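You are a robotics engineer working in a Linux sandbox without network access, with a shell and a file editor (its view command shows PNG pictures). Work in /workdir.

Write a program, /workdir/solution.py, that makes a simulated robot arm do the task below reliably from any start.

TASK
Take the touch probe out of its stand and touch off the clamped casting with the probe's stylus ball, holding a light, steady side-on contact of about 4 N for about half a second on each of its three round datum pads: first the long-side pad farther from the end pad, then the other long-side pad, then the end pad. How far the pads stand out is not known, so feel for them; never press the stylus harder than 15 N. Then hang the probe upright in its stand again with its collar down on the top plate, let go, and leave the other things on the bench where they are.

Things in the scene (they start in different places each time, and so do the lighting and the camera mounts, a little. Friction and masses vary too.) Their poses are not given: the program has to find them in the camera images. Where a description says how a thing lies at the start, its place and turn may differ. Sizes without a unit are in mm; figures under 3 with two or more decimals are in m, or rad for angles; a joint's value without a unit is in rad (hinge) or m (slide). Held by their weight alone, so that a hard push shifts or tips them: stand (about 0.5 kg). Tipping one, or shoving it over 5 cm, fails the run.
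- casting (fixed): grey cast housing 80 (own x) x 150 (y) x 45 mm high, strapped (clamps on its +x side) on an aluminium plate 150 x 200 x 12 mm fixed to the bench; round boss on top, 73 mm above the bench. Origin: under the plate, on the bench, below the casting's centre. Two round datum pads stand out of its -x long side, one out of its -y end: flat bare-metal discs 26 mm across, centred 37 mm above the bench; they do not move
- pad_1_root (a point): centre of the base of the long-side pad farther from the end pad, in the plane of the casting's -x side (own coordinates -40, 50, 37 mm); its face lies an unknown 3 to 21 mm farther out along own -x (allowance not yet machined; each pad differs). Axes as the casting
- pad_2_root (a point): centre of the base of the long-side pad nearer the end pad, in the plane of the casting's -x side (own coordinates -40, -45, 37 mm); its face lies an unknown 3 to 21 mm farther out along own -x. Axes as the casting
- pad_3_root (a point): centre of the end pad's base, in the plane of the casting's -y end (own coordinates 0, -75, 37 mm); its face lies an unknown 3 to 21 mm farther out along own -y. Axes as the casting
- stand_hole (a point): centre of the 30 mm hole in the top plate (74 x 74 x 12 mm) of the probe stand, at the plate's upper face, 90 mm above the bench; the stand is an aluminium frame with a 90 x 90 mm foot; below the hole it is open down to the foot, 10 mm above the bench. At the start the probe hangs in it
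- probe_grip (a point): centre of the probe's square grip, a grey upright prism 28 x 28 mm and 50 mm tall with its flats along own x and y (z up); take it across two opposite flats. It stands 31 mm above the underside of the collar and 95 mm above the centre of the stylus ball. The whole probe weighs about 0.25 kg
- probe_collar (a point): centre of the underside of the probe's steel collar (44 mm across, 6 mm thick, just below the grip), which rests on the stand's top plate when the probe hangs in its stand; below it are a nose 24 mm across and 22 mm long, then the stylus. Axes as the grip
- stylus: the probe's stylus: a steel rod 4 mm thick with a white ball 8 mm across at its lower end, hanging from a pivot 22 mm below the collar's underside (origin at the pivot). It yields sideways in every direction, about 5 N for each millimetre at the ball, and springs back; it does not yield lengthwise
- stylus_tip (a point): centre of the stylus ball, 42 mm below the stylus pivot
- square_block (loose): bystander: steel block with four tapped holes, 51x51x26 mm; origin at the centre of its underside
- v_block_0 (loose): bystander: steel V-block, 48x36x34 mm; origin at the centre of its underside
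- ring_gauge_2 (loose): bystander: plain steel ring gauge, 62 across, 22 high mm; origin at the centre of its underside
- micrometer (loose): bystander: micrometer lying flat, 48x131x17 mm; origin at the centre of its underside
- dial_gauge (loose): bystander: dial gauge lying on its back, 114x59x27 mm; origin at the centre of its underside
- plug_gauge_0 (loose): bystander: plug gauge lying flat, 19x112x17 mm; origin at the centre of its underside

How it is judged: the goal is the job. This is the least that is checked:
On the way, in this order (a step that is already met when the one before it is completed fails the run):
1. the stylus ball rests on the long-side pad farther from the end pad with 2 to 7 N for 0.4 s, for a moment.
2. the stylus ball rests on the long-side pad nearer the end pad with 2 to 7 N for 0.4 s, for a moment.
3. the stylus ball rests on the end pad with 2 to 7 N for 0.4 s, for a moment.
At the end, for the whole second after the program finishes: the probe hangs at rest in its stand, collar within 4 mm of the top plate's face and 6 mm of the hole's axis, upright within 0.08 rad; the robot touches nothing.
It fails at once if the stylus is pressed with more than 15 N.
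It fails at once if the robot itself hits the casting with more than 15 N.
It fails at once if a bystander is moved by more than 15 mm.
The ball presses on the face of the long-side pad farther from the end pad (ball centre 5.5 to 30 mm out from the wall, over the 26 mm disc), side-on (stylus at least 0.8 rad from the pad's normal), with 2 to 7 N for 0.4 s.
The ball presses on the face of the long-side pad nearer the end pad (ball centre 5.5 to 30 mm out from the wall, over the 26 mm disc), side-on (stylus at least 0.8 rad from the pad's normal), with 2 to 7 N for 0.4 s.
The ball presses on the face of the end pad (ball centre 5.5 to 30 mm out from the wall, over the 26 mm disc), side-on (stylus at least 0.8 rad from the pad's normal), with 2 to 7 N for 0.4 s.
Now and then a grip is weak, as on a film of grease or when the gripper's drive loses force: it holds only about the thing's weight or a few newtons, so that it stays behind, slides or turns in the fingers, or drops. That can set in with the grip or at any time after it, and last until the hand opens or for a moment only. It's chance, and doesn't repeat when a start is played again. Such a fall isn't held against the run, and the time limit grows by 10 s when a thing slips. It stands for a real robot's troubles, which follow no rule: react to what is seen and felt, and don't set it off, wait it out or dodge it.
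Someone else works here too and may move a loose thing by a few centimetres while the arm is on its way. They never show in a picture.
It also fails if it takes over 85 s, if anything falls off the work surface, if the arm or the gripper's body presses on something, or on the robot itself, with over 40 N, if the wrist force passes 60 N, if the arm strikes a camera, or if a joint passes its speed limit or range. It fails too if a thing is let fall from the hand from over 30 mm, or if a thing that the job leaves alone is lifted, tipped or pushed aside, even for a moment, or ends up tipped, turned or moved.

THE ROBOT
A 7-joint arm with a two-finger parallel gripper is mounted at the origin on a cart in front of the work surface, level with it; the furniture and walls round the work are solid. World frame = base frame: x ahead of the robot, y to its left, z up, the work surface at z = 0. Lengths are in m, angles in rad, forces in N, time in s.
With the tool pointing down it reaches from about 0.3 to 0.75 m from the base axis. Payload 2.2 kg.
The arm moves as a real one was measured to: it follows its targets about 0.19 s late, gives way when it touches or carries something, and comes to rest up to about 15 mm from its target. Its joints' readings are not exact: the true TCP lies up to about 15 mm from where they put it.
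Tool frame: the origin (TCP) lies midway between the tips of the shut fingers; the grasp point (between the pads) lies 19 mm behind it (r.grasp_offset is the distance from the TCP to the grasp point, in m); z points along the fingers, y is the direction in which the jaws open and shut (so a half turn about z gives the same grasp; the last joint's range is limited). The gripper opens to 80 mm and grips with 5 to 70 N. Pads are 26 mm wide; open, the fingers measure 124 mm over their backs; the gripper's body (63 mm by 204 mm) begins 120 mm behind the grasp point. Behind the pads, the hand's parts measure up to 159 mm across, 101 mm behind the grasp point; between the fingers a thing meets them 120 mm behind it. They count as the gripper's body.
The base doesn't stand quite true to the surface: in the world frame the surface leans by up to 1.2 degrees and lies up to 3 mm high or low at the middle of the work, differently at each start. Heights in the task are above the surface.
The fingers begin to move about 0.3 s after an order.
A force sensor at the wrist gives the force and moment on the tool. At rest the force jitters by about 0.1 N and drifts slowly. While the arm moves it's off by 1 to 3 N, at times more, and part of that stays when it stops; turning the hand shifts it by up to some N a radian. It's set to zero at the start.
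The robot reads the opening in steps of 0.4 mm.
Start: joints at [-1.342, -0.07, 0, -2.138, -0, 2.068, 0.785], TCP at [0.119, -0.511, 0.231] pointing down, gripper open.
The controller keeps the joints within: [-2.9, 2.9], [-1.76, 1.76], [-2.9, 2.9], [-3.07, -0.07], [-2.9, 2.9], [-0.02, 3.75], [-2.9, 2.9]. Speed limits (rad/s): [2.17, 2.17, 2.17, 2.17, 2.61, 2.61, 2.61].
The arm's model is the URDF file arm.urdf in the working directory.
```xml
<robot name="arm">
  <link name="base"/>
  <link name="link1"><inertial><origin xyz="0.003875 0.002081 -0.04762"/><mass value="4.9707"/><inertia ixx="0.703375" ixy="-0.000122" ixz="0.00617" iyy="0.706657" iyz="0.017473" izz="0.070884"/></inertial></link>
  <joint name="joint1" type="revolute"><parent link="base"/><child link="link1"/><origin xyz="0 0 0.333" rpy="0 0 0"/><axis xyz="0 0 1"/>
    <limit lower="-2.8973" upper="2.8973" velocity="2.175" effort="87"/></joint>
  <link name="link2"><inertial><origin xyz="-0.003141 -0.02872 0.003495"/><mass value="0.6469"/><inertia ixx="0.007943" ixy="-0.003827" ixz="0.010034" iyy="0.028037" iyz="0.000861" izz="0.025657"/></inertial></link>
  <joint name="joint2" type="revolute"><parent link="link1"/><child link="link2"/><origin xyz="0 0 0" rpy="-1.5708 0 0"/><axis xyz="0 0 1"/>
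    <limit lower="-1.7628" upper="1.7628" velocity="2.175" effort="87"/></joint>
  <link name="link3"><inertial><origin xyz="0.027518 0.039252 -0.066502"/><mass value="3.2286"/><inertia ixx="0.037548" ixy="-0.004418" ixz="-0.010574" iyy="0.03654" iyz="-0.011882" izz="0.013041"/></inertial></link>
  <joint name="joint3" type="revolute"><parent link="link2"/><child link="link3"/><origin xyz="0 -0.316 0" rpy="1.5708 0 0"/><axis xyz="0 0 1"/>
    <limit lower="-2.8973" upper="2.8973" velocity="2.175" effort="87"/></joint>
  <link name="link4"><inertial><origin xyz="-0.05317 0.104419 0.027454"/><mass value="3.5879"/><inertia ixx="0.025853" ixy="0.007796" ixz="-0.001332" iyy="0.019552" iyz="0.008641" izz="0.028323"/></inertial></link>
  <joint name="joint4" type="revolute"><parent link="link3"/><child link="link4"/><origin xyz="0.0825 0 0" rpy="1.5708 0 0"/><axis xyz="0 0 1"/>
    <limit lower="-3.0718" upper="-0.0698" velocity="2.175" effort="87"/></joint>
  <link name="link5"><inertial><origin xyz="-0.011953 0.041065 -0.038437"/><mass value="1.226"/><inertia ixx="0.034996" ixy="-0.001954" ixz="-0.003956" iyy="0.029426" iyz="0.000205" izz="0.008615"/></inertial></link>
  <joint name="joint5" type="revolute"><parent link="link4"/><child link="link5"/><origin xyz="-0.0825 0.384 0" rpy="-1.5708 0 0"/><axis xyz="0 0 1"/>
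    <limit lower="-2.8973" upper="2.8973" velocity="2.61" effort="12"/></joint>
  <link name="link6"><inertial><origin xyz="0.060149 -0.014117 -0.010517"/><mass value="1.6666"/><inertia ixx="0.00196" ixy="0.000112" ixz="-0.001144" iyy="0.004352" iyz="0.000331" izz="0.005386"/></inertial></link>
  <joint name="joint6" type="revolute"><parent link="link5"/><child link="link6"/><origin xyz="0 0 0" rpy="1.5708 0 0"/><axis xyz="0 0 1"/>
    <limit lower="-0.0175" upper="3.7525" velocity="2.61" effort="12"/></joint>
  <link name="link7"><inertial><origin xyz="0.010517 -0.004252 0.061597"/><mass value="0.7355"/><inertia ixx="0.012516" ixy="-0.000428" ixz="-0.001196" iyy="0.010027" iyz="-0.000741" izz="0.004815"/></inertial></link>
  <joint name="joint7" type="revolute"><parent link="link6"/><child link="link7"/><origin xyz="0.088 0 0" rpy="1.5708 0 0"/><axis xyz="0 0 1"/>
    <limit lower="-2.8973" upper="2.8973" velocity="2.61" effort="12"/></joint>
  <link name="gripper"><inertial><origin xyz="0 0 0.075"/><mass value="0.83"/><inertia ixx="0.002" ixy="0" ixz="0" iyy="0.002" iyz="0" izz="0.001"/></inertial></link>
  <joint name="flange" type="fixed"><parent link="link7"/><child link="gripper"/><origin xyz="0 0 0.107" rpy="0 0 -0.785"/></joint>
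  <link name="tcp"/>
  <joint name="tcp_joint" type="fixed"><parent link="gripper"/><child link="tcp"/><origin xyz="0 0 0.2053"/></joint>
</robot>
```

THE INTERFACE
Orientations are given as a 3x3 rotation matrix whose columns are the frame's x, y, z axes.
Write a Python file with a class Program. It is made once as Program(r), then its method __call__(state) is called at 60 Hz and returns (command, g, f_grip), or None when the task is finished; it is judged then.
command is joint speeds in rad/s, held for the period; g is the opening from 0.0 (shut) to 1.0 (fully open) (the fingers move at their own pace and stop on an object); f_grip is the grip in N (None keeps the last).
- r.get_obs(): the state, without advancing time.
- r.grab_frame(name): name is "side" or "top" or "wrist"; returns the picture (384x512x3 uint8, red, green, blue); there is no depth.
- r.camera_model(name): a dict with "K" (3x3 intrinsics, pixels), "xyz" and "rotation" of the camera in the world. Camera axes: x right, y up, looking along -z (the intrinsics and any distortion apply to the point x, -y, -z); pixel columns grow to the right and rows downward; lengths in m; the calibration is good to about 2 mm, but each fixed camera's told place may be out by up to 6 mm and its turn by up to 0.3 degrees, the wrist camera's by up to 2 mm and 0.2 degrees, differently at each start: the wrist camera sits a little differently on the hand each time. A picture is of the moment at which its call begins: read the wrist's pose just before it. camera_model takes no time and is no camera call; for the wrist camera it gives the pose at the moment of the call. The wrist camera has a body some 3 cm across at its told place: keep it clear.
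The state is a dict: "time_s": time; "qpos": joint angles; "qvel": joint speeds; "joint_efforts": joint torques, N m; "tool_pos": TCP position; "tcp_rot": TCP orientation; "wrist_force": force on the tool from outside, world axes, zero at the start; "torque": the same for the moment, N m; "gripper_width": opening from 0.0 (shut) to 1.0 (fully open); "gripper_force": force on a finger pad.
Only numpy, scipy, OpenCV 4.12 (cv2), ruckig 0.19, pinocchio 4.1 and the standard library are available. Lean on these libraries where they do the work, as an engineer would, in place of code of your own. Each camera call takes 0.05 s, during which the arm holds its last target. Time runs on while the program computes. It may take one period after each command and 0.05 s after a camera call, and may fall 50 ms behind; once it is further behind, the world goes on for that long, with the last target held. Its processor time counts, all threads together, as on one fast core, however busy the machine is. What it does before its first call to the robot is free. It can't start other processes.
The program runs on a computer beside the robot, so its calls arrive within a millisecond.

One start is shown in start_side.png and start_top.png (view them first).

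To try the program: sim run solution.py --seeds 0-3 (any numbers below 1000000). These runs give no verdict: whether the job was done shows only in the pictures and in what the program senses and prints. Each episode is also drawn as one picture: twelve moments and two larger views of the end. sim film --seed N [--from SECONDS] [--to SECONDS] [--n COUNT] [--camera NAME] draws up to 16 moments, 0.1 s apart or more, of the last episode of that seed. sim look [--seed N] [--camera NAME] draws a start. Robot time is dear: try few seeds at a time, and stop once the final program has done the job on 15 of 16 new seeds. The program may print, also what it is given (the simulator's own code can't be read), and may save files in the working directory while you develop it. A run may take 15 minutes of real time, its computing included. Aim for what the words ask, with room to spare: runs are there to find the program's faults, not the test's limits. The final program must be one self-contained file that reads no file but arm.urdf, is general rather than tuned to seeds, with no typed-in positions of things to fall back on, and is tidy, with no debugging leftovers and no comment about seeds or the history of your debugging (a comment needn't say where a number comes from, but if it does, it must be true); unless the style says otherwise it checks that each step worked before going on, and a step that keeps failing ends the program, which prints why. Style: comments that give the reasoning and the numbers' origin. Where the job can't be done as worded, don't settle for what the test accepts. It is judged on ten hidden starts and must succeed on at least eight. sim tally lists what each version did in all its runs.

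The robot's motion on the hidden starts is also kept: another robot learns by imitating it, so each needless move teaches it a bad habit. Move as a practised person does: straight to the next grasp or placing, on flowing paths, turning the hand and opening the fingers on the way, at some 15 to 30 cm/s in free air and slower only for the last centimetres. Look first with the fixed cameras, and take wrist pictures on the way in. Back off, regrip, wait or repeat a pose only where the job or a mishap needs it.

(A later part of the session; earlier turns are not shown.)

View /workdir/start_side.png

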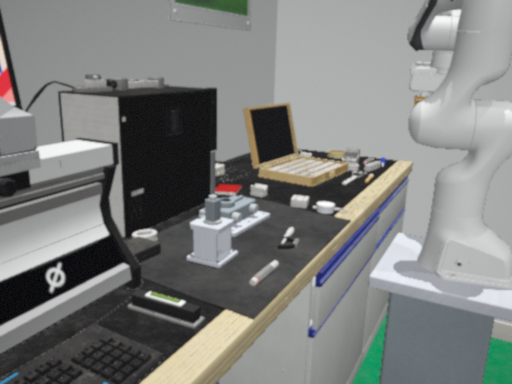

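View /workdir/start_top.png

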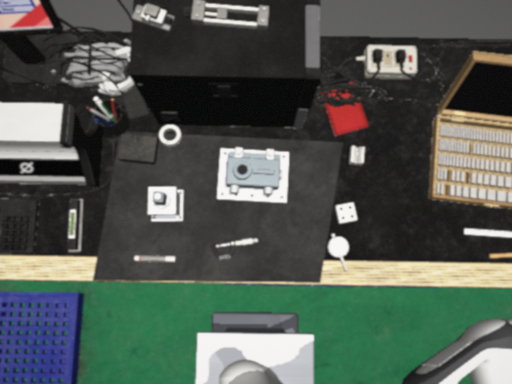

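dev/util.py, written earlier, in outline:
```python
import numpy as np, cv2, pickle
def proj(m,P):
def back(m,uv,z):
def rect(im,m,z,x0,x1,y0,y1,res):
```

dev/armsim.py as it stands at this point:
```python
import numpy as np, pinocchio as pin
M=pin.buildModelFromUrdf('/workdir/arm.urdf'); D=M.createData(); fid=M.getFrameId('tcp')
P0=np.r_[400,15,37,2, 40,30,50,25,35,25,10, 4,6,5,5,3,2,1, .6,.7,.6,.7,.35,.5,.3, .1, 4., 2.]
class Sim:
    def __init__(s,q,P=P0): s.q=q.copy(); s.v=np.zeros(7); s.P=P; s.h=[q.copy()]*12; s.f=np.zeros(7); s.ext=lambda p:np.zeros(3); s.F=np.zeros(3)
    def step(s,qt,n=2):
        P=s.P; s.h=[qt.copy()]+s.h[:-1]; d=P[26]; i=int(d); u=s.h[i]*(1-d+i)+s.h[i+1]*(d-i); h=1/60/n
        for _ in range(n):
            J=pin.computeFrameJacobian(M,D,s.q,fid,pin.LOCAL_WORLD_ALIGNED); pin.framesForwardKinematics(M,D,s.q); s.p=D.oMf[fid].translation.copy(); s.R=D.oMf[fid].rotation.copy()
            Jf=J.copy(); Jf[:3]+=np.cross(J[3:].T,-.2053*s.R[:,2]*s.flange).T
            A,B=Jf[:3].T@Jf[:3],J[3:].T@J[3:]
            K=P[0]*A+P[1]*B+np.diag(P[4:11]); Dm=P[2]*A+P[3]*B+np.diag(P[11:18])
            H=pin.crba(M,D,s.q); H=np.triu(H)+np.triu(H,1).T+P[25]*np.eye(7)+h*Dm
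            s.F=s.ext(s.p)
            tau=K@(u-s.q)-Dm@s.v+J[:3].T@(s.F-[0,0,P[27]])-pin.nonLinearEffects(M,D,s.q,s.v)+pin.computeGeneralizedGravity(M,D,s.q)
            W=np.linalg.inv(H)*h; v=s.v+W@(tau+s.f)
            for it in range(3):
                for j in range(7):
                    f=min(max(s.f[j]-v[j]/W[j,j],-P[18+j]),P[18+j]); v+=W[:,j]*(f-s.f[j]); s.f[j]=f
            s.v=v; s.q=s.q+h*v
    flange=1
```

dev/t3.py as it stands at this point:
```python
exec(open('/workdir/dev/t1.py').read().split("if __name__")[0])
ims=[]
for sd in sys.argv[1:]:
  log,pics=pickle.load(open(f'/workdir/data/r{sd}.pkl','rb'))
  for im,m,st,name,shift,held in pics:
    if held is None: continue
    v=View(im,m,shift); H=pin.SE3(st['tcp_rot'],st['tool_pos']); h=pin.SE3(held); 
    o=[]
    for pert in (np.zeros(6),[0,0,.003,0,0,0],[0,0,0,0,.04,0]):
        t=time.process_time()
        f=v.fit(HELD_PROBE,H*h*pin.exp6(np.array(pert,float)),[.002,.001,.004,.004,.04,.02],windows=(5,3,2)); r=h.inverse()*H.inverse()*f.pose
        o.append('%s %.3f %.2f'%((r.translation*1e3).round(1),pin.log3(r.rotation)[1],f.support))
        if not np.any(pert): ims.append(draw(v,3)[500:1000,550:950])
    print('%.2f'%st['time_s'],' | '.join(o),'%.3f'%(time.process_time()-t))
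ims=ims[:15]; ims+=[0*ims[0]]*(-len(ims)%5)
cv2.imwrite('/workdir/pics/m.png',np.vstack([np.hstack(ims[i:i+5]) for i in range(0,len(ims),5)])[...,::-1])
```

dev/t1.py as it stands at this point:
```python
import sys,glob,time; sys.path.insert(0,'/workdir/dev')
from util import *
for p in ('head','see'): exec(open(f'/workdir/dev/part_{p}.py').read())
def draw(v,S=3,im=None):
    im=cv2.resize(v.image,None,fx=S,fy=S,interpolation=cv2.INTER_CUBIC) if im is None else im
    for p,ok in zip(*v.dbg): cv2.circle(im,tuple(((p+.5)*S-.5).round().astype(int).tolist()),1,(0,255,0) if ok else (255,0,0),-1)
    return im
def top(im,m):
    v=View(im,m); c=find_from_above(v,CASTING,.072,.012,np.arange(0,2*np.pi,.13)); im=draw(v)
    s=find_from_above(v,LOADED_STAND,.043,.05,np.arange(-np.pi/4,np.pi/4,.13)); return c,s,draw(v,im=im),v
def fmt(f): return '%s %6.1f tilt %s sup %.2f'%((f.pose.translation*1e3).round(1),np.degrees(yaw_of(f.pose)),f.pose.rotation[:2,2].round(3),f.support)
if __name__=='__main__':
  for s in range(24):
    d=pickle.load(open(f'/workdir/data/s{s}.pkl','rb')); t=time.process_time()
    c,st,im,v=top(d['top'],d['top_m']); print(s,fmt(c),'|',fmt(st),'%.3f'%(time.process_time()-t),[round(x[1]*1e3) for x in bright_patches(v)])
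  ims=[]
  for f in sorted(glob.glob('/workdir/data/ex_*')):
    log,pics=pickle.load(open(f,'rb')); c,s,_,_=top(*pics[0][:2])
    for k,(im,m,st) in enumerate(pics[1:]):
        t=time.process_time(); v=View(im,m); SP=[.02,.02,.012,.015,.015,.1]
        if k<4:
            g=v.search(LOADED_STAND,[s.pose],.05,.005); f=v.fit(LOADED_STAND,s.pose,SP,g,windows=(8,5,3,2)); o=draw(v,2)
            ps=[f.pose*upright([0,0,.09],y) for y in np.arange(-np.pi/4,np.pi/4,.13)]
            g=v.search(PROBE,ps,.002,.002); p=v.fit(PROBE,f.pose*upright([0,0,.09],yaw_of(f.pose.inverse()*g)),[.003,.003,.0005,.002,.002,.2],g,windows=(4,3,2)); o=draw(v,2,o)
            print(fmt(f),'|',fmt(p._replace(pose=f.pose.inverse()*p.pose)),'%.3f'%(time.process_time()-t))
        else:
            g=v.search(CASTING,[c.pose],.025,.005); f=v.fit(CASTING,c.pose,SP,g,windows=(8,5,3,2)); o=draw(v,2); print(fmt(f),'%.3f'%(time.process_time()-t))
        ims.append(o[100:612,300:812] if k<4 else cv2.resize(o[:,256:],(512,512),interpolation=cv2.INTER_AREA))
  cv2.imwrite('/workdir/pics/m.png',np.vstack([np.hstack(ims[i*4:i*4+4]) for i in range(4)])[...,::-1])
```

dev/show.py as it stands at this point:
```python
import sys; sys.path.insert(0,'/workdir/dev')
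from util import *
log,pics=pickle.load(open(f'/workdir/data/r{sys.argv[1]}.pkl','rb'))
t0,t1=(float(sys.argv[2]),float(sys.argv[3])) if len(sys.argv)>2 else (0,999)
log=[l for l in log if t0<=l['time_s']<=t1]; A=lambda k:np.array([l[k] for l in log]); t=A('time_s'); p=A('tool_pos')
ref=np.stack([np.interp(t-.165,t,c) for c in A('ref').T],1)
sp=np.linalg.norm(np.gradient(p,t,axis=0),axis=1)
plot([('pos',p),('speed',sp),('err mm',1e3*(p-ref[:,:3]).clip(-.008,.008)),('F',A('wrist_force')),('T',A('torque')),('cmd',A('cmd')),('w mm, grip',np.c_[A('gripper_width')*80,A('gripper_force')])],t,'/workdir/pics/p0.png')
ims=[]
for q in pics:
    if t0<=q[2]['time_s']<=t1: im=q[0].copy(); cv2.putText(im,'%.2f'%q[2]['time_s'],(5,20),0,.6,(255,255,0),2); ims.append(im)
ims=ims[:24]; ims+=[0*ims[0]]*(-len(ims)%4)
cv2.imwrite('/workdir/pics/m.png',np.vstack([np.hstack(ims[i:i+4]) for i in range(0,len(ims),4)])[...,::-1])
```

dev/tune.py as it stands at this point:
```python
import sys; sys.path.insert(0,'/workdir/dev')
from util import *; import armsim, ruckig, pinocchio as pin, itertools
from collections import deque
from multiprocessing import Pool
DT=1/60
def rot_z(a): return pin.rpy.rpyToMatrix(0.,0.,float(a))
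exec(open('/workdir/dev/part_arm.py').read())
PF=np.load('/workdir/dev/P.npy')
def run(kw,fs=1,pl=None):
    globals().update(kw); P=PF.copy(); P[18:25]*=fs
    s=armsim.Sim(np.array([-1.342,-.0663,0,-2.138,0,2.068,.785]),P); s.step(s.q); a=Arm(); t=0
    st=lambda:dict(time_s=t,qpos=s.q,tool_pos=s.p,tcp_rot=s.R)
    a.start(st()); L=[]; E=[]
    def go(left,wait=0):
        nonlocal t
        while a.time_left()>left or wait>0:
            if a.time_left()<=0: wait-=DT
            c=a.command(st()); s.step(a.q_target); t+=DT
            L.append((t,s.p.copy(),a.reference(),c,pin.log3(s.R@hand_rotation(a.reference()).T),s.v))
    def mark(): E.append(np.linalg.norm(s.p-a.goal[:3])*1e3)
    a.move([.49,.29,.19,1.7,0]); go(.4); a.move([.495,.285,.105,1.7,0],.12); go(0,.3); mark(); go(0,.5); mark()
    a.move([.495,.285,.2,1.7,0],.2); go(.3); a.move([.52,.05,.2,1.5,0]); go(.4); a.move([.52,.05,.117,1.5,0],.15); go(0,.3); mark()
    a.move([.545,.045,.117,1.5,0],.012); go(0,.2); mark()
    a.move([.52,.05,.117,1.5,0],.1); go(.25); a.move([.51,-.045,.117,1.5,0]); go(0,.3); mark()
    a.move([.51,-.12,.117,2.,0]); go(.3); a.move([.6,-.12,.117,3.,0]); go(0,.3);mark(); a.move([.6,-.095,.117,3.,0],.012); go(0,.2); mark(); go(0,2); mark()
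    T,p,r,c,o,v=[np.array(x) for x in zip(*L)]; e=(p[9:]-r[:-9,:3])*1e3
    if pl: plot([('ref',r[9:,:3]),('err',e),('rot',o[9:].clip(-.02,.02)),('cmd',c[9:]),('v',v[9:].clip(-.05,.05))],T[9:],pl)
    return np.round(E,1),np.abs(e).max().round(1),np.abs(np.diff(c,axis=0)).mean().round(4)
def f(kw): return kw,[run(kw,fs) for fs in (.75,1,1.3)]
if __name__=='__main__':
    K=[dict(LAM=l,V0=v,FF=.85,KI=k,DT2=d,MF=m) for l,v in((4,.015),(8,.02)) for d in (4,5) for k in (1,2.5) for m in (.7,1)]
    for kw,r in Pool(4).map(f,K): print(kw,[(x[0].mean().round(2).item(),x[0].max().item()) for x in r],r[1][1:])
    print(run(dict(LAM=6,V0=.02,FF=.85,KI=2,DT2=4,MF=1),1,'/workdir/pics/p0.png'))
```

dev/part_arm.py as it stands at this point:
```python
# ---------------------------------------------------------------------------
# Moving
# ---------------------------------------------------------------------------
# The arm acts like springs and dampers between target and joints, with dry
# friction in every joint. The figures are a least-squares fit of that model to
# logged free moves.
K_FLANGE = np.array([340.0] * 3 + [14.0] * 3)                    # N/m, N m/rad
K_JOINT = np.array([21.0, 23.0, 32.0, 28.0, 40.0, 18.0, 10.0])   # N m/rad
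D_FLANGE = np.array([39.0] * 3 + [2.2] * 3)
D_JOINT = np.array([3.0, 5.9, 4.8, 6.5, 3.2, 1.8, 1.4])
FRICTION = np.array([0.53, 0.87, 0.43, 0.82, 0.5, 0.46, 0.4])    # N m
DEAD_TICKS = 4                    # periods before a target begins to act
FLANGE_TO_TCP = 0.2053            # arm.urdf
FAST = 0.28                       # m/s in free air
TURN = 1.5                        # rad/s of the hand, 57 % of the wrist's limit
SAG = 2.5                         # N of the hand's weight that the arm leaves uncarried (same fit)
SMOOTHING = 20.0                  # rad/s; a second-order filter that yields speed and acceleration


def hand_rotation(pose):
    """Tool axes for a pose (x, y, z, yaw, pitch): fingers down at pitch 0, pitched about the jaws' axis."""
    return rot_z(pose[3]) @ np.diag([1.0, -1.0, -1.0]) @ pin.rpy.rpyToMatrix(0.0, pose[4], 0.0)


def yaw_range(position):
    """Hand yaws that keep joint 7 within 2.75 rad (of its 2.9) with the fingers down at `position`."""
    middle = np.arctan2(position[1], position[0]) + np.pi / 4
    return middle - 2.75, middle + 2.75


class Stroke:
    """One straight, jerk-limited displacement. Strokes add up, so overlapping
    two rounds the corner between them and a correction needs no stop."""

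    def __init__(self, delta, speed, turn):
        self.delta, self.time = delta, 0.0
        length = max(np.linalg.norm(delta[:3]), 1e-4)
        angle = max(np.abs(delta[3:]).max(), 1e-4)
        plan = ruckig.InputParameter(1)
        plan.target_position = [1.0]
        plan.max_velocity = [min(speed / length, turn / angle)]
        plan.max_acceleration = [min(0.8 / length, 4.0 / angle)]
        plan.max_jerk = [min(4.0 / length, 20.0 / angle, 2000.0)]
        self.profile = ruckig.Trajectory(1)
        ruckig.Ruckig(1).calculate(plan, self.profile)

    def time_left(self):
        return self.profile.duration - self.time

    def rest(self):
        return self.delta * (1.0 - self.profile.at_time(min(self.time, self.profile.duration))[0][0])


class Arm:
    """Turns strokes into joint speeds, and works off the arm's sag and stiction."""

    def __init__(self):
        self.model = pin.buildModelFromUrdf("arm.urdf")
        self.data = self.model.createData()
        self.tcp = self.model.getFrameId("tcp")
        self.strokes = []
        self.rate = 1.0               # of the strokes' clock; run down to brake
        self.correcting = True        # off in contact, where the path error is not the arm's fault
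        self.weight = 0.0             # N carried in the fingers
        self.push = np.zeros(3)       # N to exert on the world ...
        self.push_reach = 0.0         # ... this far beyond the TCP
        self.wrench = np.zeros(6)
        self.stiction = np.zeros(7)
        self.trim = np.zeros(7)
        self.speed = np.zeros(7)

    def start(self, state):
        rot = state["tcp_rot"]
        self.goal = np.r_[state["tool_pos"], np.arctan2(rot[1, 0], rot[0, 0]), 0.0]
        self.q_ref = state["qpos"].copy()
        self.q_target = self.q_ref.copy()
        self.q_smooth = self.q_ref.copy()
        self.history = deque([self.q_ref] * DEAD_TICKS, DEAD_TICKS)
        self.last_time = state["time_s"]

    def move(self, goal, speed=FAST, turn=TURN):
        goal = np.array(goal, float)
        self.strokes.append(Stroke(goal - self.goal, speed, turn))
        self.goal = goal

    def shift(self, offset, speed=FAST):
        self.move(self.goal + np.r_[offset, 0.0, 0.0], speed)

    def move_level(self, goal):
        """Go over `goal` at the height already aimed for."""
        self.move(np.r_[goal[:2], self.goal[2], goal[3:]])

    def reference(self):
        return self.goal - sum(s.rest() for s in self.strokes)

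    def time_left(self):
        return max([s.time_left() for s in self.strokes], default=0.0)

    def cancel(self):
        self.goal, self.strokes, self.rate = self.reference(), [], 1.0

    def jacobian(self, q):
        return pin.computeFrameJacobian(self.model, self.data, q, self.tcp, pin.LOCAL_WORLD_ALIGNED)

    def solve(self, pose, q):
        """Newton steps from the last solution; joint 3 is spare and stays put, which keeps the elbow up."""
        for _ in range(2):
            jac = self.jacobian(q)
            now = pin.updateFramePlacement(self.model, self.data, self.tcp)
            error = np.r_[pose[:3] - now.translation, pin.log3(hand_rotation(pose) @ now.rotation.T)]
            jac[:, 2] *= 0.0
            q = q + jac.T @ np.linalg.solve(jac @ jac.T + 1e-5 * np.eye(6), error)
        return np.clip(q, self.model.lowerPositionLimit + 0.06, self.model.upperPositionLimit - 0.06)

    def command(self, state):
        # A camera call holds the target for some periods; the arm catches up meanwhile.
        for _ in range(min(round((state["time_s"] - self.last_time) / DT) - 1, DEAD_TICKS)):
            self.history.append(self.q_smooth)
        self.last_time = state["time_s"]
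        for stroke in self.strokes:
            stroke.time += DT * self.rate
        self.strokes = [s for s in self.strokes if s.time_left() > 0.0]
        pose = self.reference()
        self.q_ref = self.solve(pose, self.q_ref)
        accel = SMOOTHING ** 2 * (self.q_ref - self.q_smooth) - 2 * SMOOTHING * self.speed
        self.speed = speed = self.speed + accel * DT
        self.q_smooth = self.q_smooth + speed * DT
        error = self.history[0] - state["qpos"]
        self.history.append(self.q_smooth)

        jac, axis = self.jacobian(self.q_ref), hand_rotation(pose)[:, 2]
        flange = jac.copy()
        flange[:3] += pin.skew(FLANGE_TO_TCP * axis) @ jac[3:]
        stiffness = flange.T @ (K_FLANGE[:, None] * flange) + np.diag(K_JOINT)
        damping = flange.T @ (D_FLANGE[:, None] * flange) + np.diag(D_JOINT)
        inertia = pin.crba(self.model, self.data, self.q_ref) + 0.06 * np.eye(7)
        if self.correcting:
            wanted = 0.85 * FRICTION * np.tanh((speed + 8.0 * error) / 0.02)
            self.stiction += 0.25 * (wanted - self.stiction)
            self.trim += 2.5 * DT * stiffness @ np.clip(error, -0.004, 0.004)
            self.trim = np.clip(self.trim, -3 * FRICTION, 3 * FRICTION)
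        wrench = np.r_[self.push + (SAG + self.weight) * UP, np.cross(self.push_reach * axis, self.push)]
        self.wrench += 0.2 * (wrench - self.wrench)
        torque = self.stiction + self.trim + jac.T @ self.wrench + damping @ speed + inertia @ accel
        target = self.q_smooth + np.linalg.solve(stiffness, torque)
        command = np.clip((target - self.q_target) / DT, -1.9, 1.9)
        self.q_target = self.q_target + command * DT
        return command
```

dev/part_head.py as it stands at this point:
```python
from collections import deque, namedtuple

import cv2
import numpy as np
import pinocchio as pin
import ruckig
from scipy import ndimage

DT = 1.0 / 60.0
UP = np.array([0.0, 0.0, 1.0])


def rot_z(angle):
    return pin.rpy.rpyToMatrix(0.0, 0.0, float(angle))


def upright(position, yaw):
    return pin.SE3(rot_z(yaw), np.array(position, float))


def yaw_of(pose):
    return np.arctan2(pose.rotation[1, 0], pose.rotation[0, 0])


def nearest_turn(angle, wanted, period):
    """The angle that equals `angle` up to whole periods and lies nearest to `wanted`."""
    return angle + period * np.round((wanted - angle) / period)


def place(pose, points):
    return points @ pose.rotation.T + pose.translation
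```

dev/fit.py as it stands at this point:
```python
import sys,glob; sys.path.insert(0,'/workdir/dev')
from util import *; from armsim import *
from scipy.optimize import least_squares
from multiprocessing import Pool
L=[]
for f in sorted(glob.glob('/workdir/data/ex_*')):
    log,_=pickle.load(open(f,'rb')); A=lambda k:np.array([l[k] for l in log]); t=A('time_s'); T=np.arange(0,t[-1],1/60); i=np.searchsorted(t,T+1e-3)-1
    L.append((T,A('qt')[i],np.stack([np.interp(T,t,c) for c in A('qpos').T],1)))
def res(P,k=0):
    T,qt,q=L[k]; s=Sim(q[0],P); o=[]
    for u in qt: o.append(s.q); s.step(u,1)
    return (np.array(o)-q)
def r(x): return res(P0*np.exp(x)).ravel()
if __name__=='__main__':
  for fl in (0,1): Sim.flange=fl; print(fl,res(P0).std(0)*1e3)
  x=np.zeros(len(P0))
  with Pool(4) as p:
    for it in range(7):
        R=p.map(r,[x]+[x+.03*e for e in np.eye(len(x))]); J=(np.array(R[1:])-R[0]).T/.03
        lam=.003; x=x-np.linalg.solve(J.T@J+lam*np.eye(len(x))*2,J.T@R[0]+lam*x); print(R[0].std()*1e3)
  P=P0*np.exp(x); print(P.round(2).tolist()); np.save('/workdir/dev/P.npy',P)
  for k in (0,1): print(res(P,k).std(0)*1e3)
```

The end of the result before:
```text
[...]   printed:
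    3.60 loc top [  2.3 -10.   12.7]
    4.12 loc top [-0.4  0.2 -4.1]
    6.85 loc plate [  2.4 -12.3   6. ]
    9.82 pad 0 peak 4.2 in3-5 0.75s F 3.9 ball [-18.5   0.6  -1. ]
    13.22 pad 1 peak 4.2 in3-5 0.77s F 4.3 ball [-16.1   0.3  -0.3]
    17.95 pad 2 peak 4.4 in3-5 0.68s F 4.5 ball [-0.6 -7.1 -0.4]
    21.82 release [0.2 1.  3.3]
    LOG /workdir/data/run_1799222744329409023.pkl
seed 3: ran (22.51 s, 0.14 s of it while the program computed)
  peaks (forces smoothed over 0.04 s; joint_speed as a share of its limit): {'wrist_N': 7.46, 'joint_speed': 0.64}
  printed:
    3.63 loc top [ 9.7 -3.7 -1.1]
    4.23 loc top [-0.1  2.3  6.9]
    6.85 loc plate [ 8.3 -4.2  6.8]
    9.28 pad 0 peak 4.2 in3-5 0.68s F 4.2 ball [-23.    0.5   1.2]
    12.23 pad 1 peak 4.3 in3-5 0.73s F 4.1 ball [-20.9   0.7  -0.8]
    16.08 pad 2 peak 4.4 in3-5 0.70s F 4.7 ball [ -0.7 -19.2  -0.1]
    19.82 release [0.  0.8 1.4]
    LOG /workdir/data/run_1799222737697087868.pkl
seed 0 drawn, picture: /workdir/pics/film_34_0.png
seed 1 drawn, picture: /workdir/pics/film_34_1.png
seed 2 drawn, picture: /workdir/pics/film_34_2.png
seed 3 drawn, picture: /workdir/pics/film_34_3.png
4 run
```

```bash
cd /workdir; sed -i 's/v=View(im,m)/v=View(im,m,None,np.zeros(3))/' dev/t1.py; python3 dev/show.py 2; cat > dev/t4.py <<'E'
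exec(open('/workdir/dev/t1.py').read().split("if __name__")[0])
ims=[]
for sd in sys.argv[1:]:
  log,pics=pickle.load(open(f'/workdir/data/r{sd}.pkl','rb')); c,s,_,_=top(*pics[1][:2]); print(sd); p=s.pose
  for im,m,st,name,shift,held in pics[2:]:
    if np.linalg.norm(st['tool_pos'][:2]-p.translation[:2])>.08: continue
    H=pin.SE3(st['tcp_rot'],st['tool_pos']); v=View(im,m,H,shift); T=LOADED_STAND
    if held is not None: v.block(place(H*pin.SE3(held),PROBE_BULK)); T=STAND
    g=v.search(T,[p],.03,.005); f=v.fit(T,p,[.02,.02,.012,.015,.015,.1],g,windows=(8,5,3,2)); p=f.pose
    print('%.2f'%st['time_s'],fmt(f),(f.pose.act(np.array([0,0,.09]))*1e3).round(1),np.sqrt(np.diag(np.linalg.inv(f.information+np.diag(1/np.square([.02,.02,.012,.015,.015,.1])))))[:3].round(4)*1e3,st['tool_pos'].round(3), np.abs(st['qvel']).max().round(2))
    ims.append(draw(v,3)[200:800,470:1070])
ims=ims[:12]; ims+=[0*ims[0]]*(-len(ims)%4)
cv2.imwrite('/workdir/pics/m.png',np.vstack([np.hstack(ims[i:i+4]) for i in range(0,len(ims),4)])[...,::-1])
E
python3 dev/t4.py 2 3 0 1
```

View /workdir/pics/p0.png

View /workdir/pics/m.png

```text
2
3.55 [515.1 268.1  12.7]  -20.9 tilt [-0.005 -0.006] sup 0.97 [514.6 267.5 102.7] [1.  0.4 3.1] [0.49 0.23 0.23] 0.7
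4.07 [514.7 268.3   8.6]  -20.8 tilt [-0.014  0.001] sup 0.93 [513.4 268.3  98.6] [0.6 0.3 1.1] [0.513 0.27  0.163] 0.52
5.12 [513.8 269.6   8.9]  -20.7 tilt [-0.016 -0.   ] sup 0.92 [512.4 269.6  98.9] [0.7 0.2 0.8] [0.513 0.267 0.114] 0.01
5.73 [514.8 268.6  10.4]  -20.8 tilt [-0.017 -0.001] sup 0.93 [513.3 268.5 100.4] [0.7 0.3 1.1] [0.515 0.27  0.153] 0.5
20.08 [516.8 267.8   8.8]  -20.9 tilt [-0.02   0.002] sup 1.00 [515.  268.   98.8] [0.3 0.3 2.1] [0.523 0.23  0.205] 0.43
20.72 [517.8 268.5   7.3]  -21.0 tilt [-0.022 -0.003] sup 0.99 [515.8 268.3  97.3] [0.3 0.4 2.5] [0.516 0.268 0.176] 0.37
23.10 [517.7 268.3   7.7]  -20.9 tilt [-0.023 -0.   ] sup 0.99 [515.7 268.3  97.6] [0.3 0.3 1.9] [0.52 0.27 0.18] 0.1
3
3.58 [516.4 288.8  -1.1]    8.5 tilt [-0.01  -0.009] sup 0.95 [515.5 288.   88.9] [0.4 0.4 3.2] [0.484 0.243 0.231] 0.72
4.18 [516.4 291.2   5.9]    8.6 tilt [-0.036  0.003] sup 1.00 [513.1 291.5  95.8] [0.3 0.3 1.6] [0.511 0.288 0.149] 0.56
5.20 [515.8 292.1   4.9]    8.8 tilt [-0.042  0.005] sup 0.96 [512.  292.5  94.8] [0.2 0.3 1.7] [0.513 0.291 0.112] 0.02
5.82 [516.7 291.1   5. ]    8.7 tilt [-0.044  0.005] sup 0.99 [512.8 291.6  94.9] [0.3 0.3 2. ] [0.514 0.293 0.149] 0.47
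18.08 [518.2 288.8   6. ]    8.5 tilt [-0.043  0.009] sup 0.99 [514.3 289.7  95.9] [0.3 0.4 2.5] [0.522 0.248 0.202] 0.43
18.72 [518.2 290.4   6.6]    8.7 tilt [-0.042  0.008] sup 0.98 [514.5 291.1  96.5] [0.3 0.4 1.8] [0.514 0.288 0.174] 0.36
21.10 [518.3 290.2   6.2]    8.7 tilt [-0.04   0.006] sup 0.99 [514.7 290.8  96.2] [0.3 0.4 1.6] [0.519 0.293 0.181] 0.1
0
3.58 [500.7 285.3   9.2]   15.6 tilt [-0.003 -0.008] sup 0.96 [500.4 284.6  99.2] [0.4 0.4 2.8] [0.477 0.246 0.23 ] 0.7
4.12 [500.6 286.9  12.4]   15.7 tilt [-0.014  0.004] sup 0.99 [499.4 287.2 102.4] [0.6 0.3 1.3] [0.499 0.288 0.159] 0.58
5.10 [499.9 287.9  12.6]   15.9 tilt [-0.014  0.005] sup 0.95 [498.6 288.4 102.6] [0.7 0.2 0.8] [0.5   0.286 0.118] 0.01
5.72 [500.6 287.   13.7]   15.8 tilt [-0.014  0.004] sup 0.97 [499.4 287.4 103.7] [0.7 0.3 1.1] [0.503 0.289 0.157] 0.47
19.15 [503.1 285.   10.5]   15.7 tilt [-0.02   0.011] sup 0.99 [501.3 286.  100.5] [0.4 0.4 2. ] [0.512 0.248 0.209] 0.43
19.77 [502.6 286.7  12.9]   15.6 tilt [-0.02   0.004] sup 1.00 [500.8 287.1 102.9] [0.3 0.6 1.4] [0.504 0.285 0.178] 0.37
22.15 [502.7 286.6  12.9]   15.7 tilt [-0.02   0.002] sup 1.00 [500.9 286.8 102.9] [0.3 0.6 1.2] [0.506 0.29  0.187] 0.1
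1
2.30 [ 504.9 -322.4    2.4]   -3.8 tilt [0.019 0.018] sup 1.00 [ 506.7 -320.8   92.4] [0.4 0.4 2.6] [ 0.462 -0.326  0.229] 1.07
2.90 [ 506.8 -320.9    3.9]   -3.8 tilt [0.019 0.025] sup 1.00 [ 508.5 -318.7   93.8] [0.6 0.3 1. ] [ 0.505 -0.315  0.153] 0.57
3.90 [ 507.5 -319.6    2. ]   -3.6 tilt [0.013 0.026] sup 0.99 [ 508.6 -317.3   92. ] [0.2 0.2 1.7] [ 0.509 -0.319  0.108] 0.01
4.52 [ 507.  -321.     1.9]   -3.6 tilt [0.012 0.027] sup 0.98 [ 508.  -318.6   91.9] [0.3 0.3 2.2] [ 0.511 -0.321  0.147] 0.46
19.70 [ 509.5 -322.7    4.7]   -3.8 tilt [0.015 0.025] sup 1.00 [ 510.9 -320.4   94.7] [0.3 0.4 2. ] [ 0.531 -0.277  0.199] 0.4
20.35 [ 508.6 -321.7    5.1]   -3.7 tilt [0.015 0.024] sup 1.00 [ 509.9 -319.5   95.1] [0.3 0.7 1.4] [ 0.516 -0.316  0.173] 0.37
22.77 [ 508.2 -321.9    4.7]   -3.7 tilt [0.013 0.026] sup 1.00 [ 509.4 -319.5   94.6] [0.3 0.7 1.2] [ 0.514 -0.321  0.178] 0.1
```

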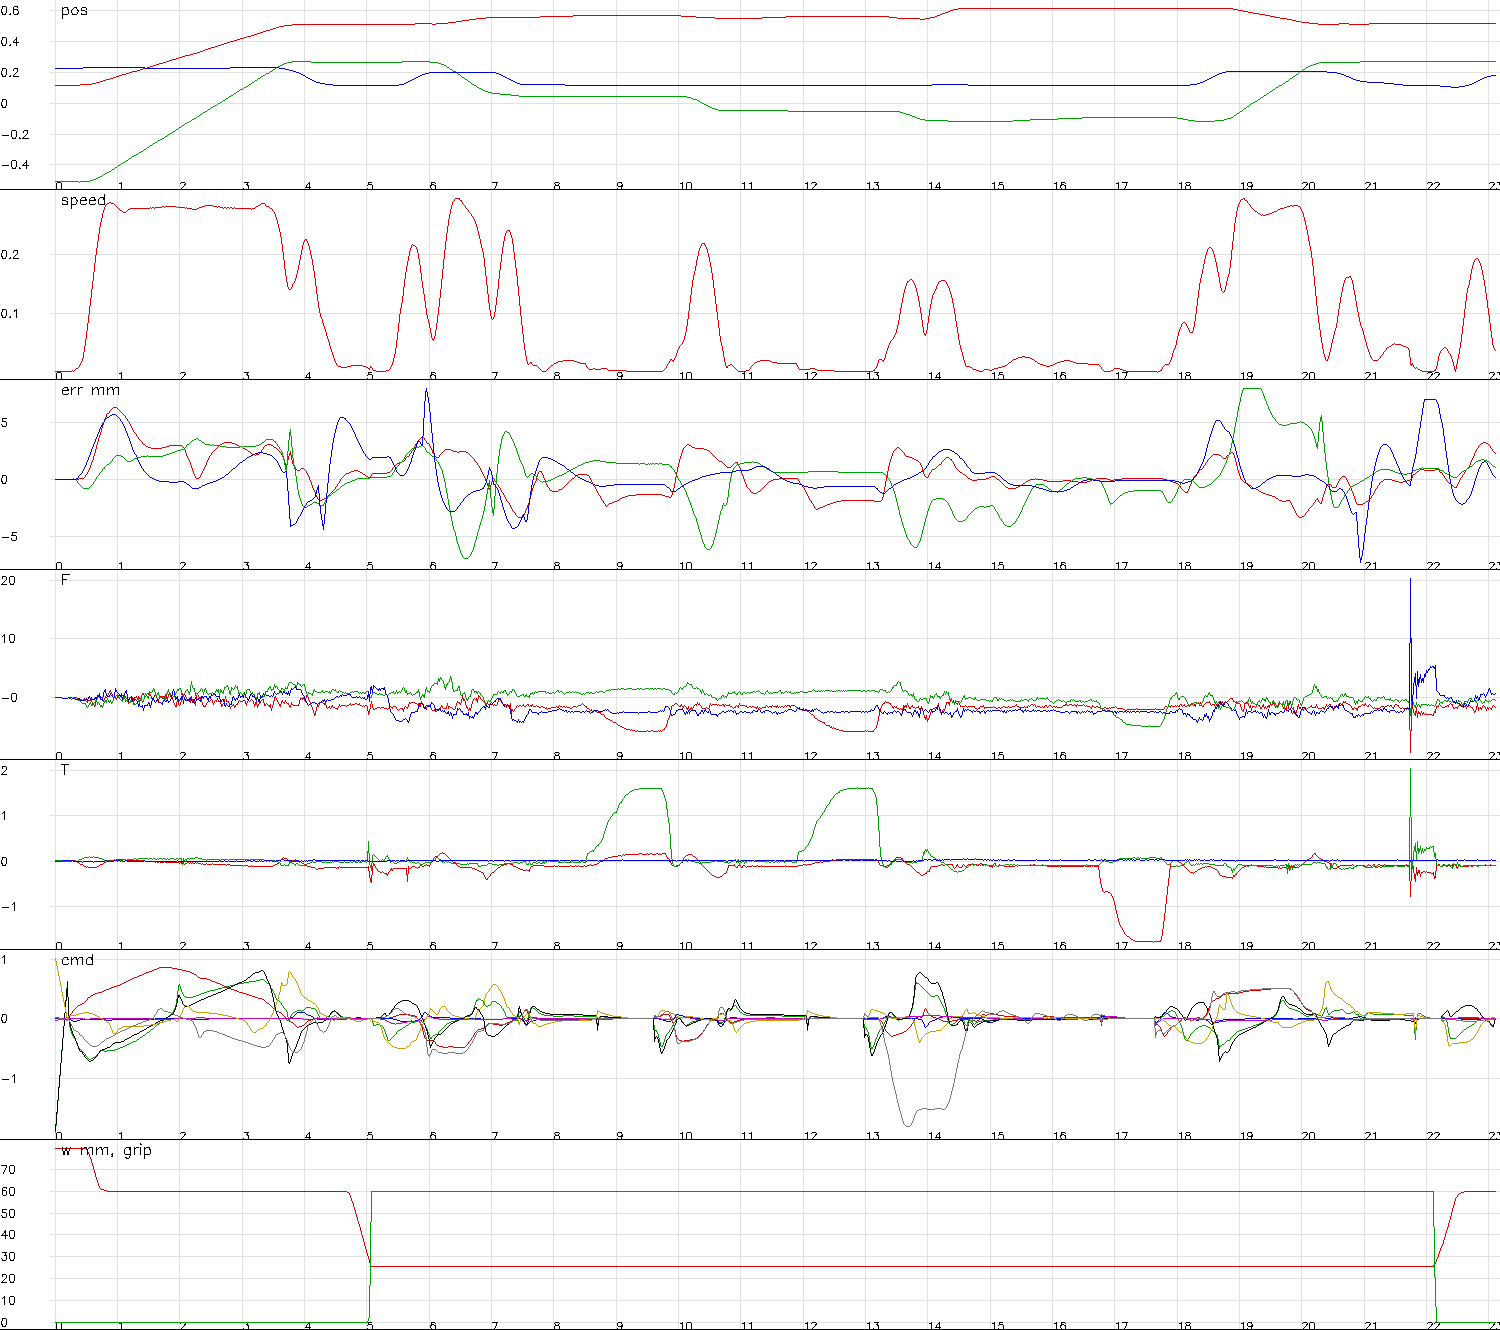

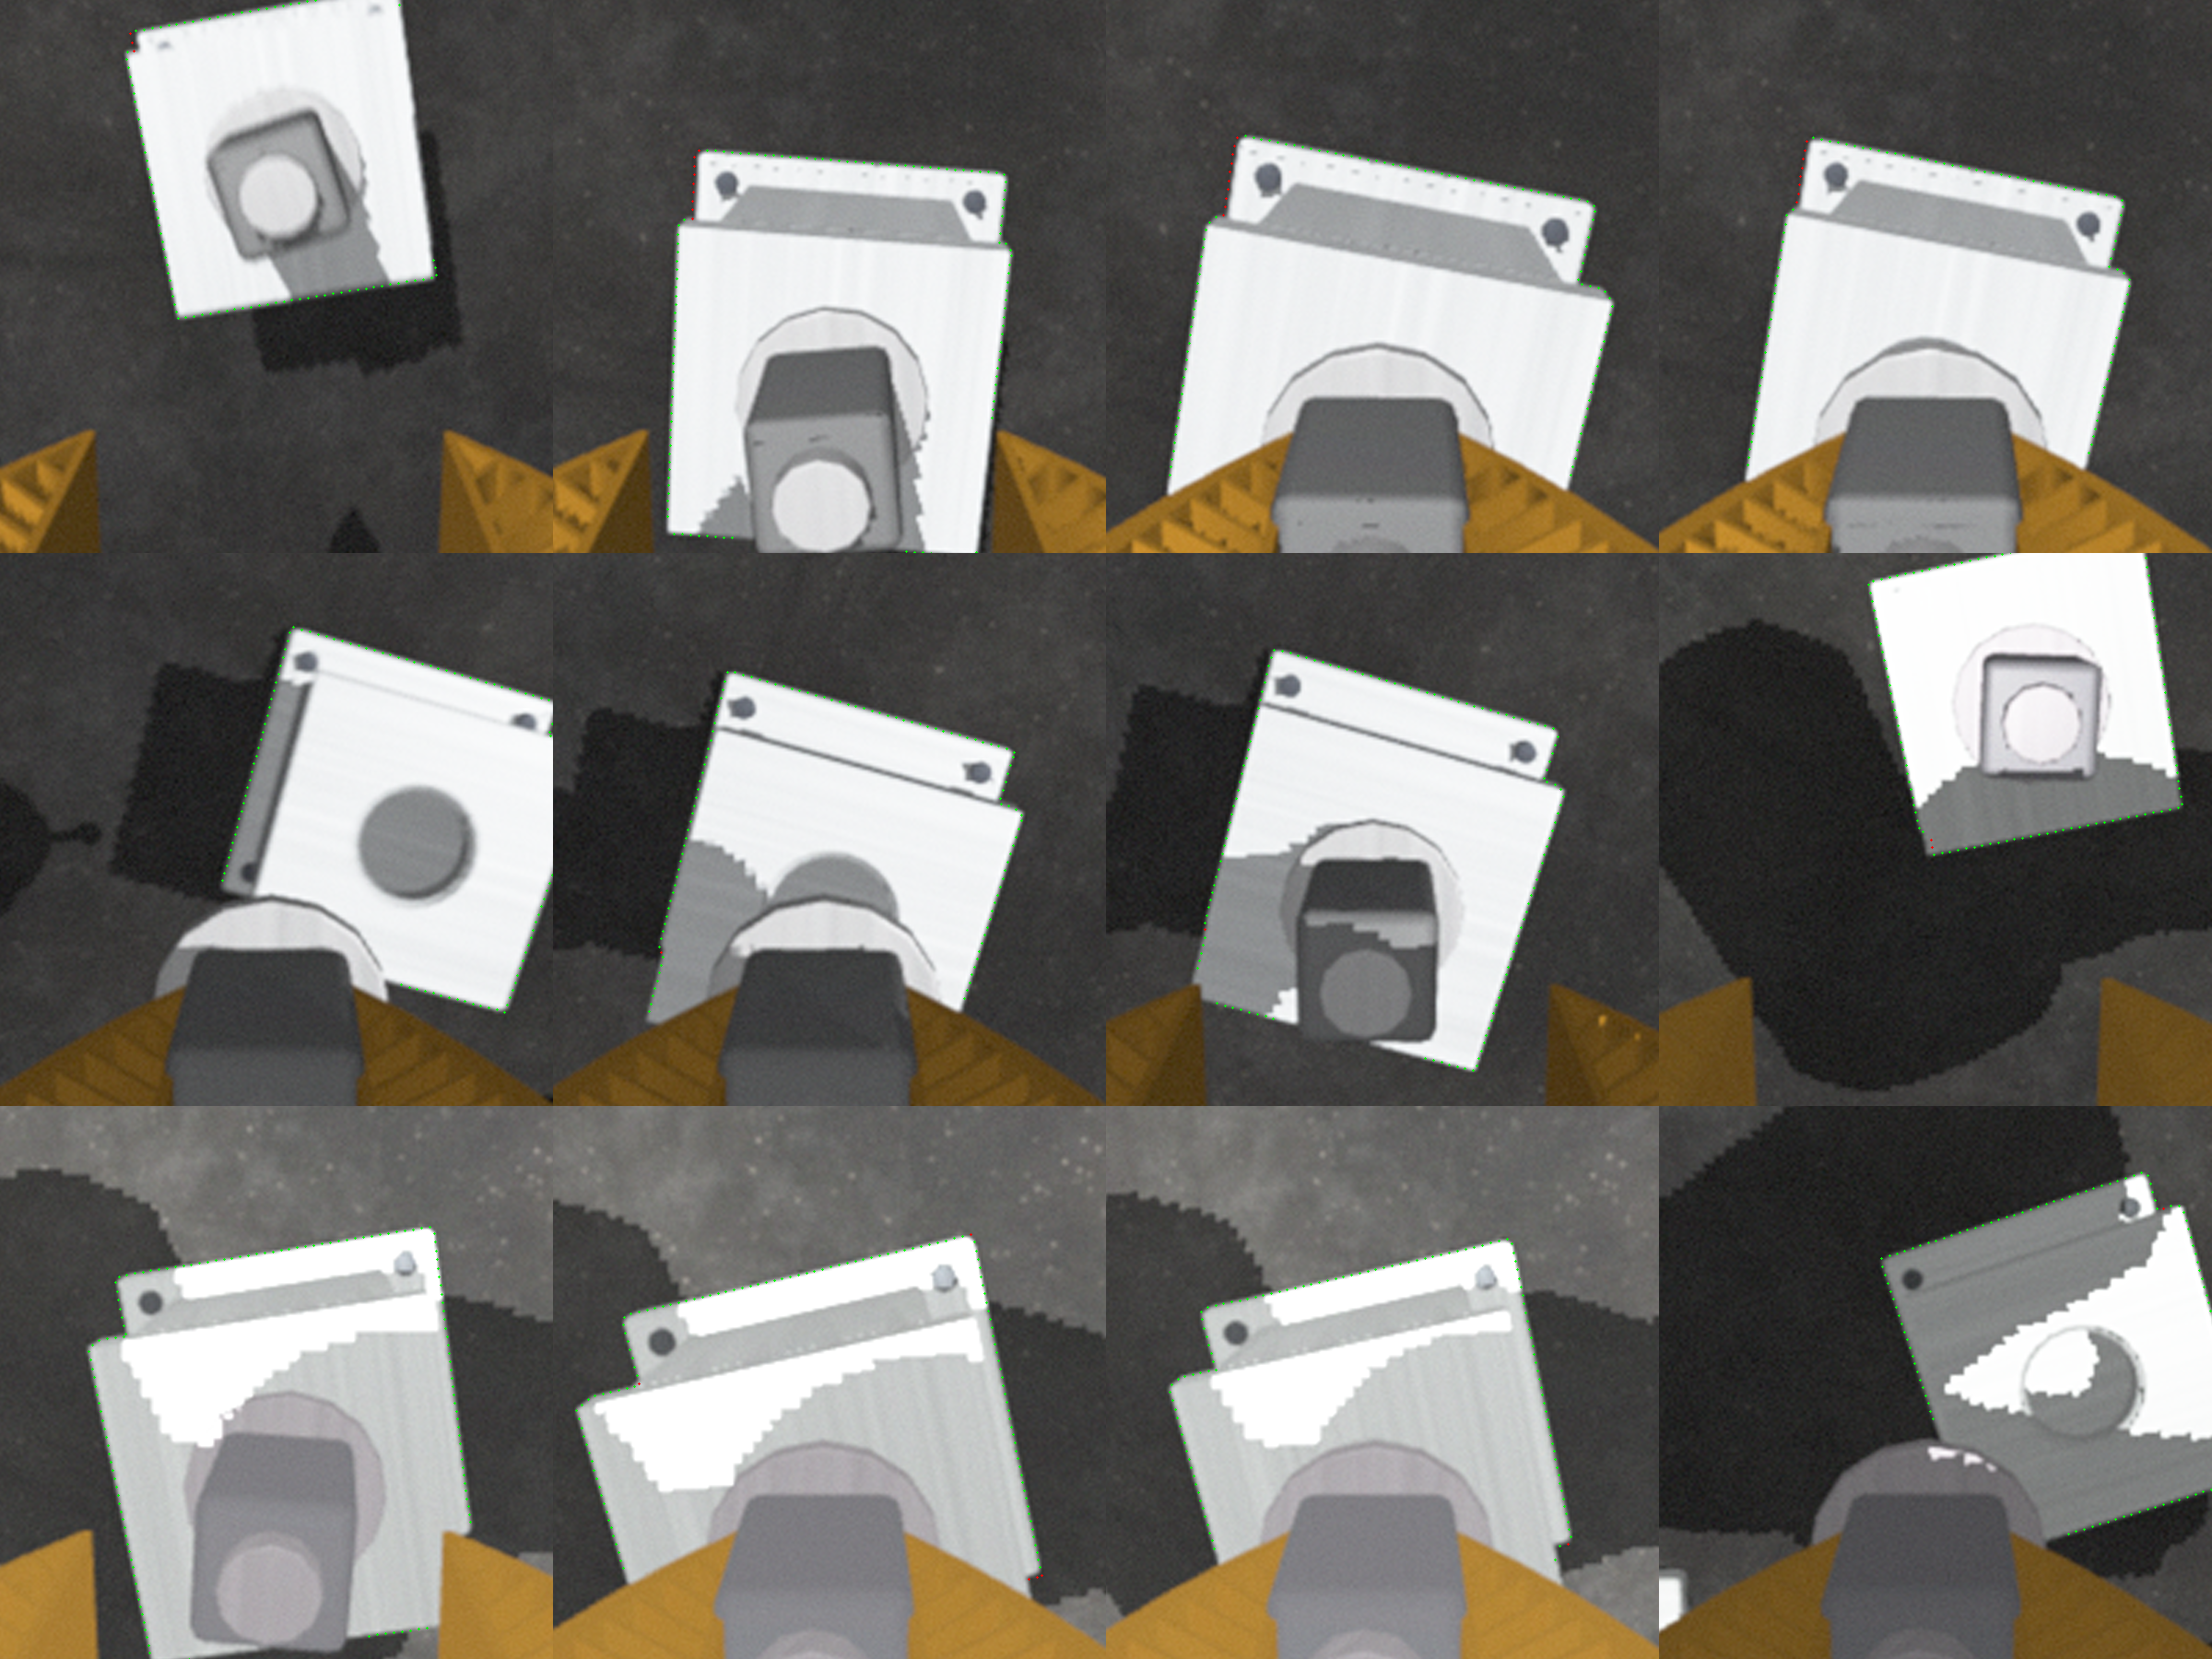

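```bash
cd /workdir; python3 - <<'E'
s=open('dev/part_arm.py').read()
a=s.index('def hand_rotation'); b=s.index('def yaw_range')
s=s[:a]+'''FLIP = np.diag([1.0, -1.0, -1.0])     # the tool's axes with the fingers down


def hand_rotation(pose):
    """Tool axes for a pose (x, y, z, yaw, roll, pitch). Pitch is about the jaws' axis and
    comes last, so that it may be large without the three angles becoming singular."""
    return rot_z(pose[3]) @ pin.rpy.rpyToMatrix(pose[4], 0.0, 0.0) @ FLIP @ rot_y(pose[5])


def hand_pose(point, up, yaw, held):
    """The pose at `yaw` that puts the origin of `held` (a pose in the tool frame) at `point`, its z along `up`."""
    (x, y, z), axis = rot_z(-yaw) @ up, held.rotation[:, 2]
    pose = np.r_[point, yaw, np.arctan2(-y, z), np.arctan2(axis[0], -axis[2]) - np.arctan2(x, np.hypot(y, z))]
    pose[:3] -= hand_rotation(pose) @ held.translation
    return pose


'''+s[b:]
s=s.replace("np.arctan2(rot[1, 0], rot[0, 0]), 0.0]","np.arctan2(rot[1, 0], rot[0, 0]), 0.0, 0.0]").replace("np.r_[offset, 0.0, 0.0]","np.r_[offset, np.zeros(3)]")
open('dev/part_arm.py','w').write(s)
s=open('dev/part_head.py').read()
s=s.replace("def upright",'''def rot_y(angle):
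    return pin.rpy.rpyToMatrix(0.0, float(angle), 0.0)


def upright''',1)
open('dev/part_head.py','w').write(s)
E
cat > dev/tune2.py <<'E'
import sys; sys.path.insert(0,'/workdir/dev')
from util import *; import armsim
from multiprocessing import Pool
exec(open('/workdir/dev/part_head.py').read())
SRC=open('/workdir/dev/part_arm.py').read().replace("self.trim += 2.5 * DT *","self.trim += KI / (1 + (np.abs(speed[:6]).max() / VS) ** 2) * DT *").replace("self.history.append(self.q_smooth)\n        self.last_time","self.history.append(self.q_smooth)\n            self.q_smooth = self.q_smooth + ADV*self.speed*DT\n            for k in self.strokes: k.time += ADV*DT\n        self.last_time")
exec(SRC)
PF=np.load('/workdir/dev/P.npy')
def run(kw,fs=1,ds=1,pl=None):
    globals().update(kw); P=PF.copy(); P[18:25]*=fs; P[11:18]*=ds; P[2]*=ds
    s=armsim.Sim(np.array([-1.342,-.0663,0,-2.138,0,2.068,.785]),P); s.step(s.q); a=Arm(); t=0
    st=lambda:dict(time_s=t,qpos=s.q,tool_pos=s.p,tcp_rot=s.R)
    a.start(st()); L=[]; E=[]
    def go(left,wait=0):
        nonlocal t
        while a.time_left()>left or wait>0:
            if a.time_left()<=0: wait-=DT
            c=a.command(st()); s.step(a.q_target); t+=DT
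            L.append((t,s.p.copy(),a.reference(),c))
    def pic():
        nonlocal t
        for _ in range(3): s.step(a.q_target); t+=DT
    def mark(): E.append(np.linalg.norm(s.p-a.goal[:3])*1e3)
    M=lambda x,y,z,w,v=.28:a.move([x,y,z,w,0,0],v)
    M(.49,.29,.23,1.7); go(.55); M(.49,.29,.18,1.7); go(.4); pic(); M(.495,.285,.105,1.7,.15); go(.3); pic(); go(0,.2); mark(); go(0,.3); mark()
    M(.495,.285,.2,1.7); go(.35); pic(); M(.52,.05,.2,1.5); go(.3); pic(); M(.52,.05,.117,1.5,.15); go(.2); pic(); go(0,.3); mark()
    M(.545,.045,.117,1.5,.014); go(0,.2); mark()
    M(.52,.05,.117,1.5); go(.3); M(.51,-.045,.117,1.5); go(.2); pic(); go(0,.3); mark()
    M(.51,-.12,.117,2.); go(.3); M(.6,-.12,.117,3.); go(.2); pic(); go(0,.3);mark(); M(.6,-.095,.117,3.,.014); go(0,.2); mark()
    M(.6,-.12,.2,3); go(.45); M(.495,.285,.2,3); go(.3); pic(); M(.495,.285,.13,3,.15); go(.3); pic(); go(0,.2); mark()
    T,p,r,c=[np.array(x) for x in zip(*L)]
    return np.round(E,1),np.abs(np.diff(c,axis=0)).max().round(2)
def f(kw): return kw,[run(kw,fs,ds) for fs,ds in ((.8,.92),(1,1),(1.2,1.08),(1.2,.92))]
if __name__=='__main__':
    K=[dict(KI=k,VS=v,ADV=a) for k in (2.5,4) for v in (10,.2,.08) for a in (0,1)]
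    for kw,r in Pool(4).map(f,K): print(kw,[(x[0].mean().round(2).item(),x[0].max().item()) for x in r],r[1])
E
OMP_NUM_THREADS=1 python3 dev/tune2.py
```

```text
{'KI': 2.5, 'VS': 10, 'ADV': 0} [(1.31, 2.7), (0.62, 1.3), (1.54, 2.5), (0.88, 1.8)] (array([1.3, 1.3, 0.3, 0.1, 0.3, 0.8, 0.3, 0.6]), np.float64(2.25))
{'KI': 2.5, 'VS': 10, 'ADV': 1} [(0.7, 1.0), (0.58, 1.3), (1.96, 3.0), (1.26, 1.9)] (array([0.5, 0.5, 1.3, 0.1, 0.2, 0.5, 0.2, 1.3]), np.float64(3.16))
{'KI': 2.5, 'VS': 0.2, 'ADV': 0} [(0.86, 1.4), (0.94, 1.9), (1.92, 4.1), (1.16, 2.5)] (array([1.9, 1.8, 0.3, 0.2, 0.4, 0.7, 0.4, 1.8]), np.float64(2.25))
{'KI': 2.5, 'VS': 0.2, 'ADV': 1} [(0.5, 0.9), (0.8, 1.4), (1.82, 3.9), (1.61, 2.5)] (array([0.9, 0.9, 1.3, 0.3, 0.5, 0.7, 0.4, 1.4]), np.float64(3.17))
{'KI': 2.5, 'VS': 0.08, 'ADV': 0} [(0.62, 0.9), (1.05, 2.2), (2.16, 4.5), (1.48, 3.3)] (array([1.8, 1.5, 0.5, 0.2, 0.6, 1.1, 0.5, 2.2]), np.float64(2.25))
{'KI': 2.5, 'VS': 0.08, 'ADV': 1} [(0.48, 0.8), (0.94, 2.0), (2.2, 4.5), (1.9, 3.6)] (array([1.2, 1.2, 0.9, 0.2, 0.6, 1. , 0.4, 2. ]), np.float64(3.17))
{'KI': 4, 'VS': 10, 'ADV': 0} [(1.66, 3.5), (1.0, 1.9), (1.89, 3.8), (1.14, 2.3)] (array([1.9, 1.8, 1.2, 0.5, 0.9, 0.6, 0.3, 0.8]), np.float64(2.25))
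{'KI': 4, 'VS': 10, 'ADV': 1} [(0.85, 1.3), (0.68, 1.3), (1.83, 3.9), (1.05, 1.5)] (array([0.6, 0.6, 1.3, 0.3, 0.5, 0.5, 0.4, 1.2]), np.float64(3.15))
{'KI': 4, 'VS': 0.2, 'ADV': 0} [(1.26, 2.2), (1.04, 2.0), (1.72, 3.3), (1.31, 2.1)] (array([2. , 1.7, 0.4, 0.5, 0.9, 0.6, 0.7, 1.5]), np.float64(2.25))
{'KI': 4, 'VS': 0.2, 'ADV': 1} [(0.68, 1.2), (0.66, 1.2), (1.69, 3.2), (1.5, 2.5)] (array([0.6, 0.4, 1.2, 0.5, 0.2, 0.8, 0.6, 1. ]), np.float64(3.16))
{'KI': 4, 'VS': 0.08, 'ADV': 0} [(0.75, 1.1), (1.11, 2.4), (1.64, 4.3), (1.25, 2.5)] (array([1.9, 1.3, 0.7, 0.3, 0.5, 1.2, 0.6, 2.4]), np.float64(2.25))
{'KI': 4, 'VS': 0.08, 'ADV': 1} [(0.51, 0.8), (0.94, 1.8), (1.61, 3.8), (1.45, 3.0)] (array([1.1, 1.1, 1. , 0.3, 0.4, 1.3, 0.5, 1.8]), np.float64(3.17))
```

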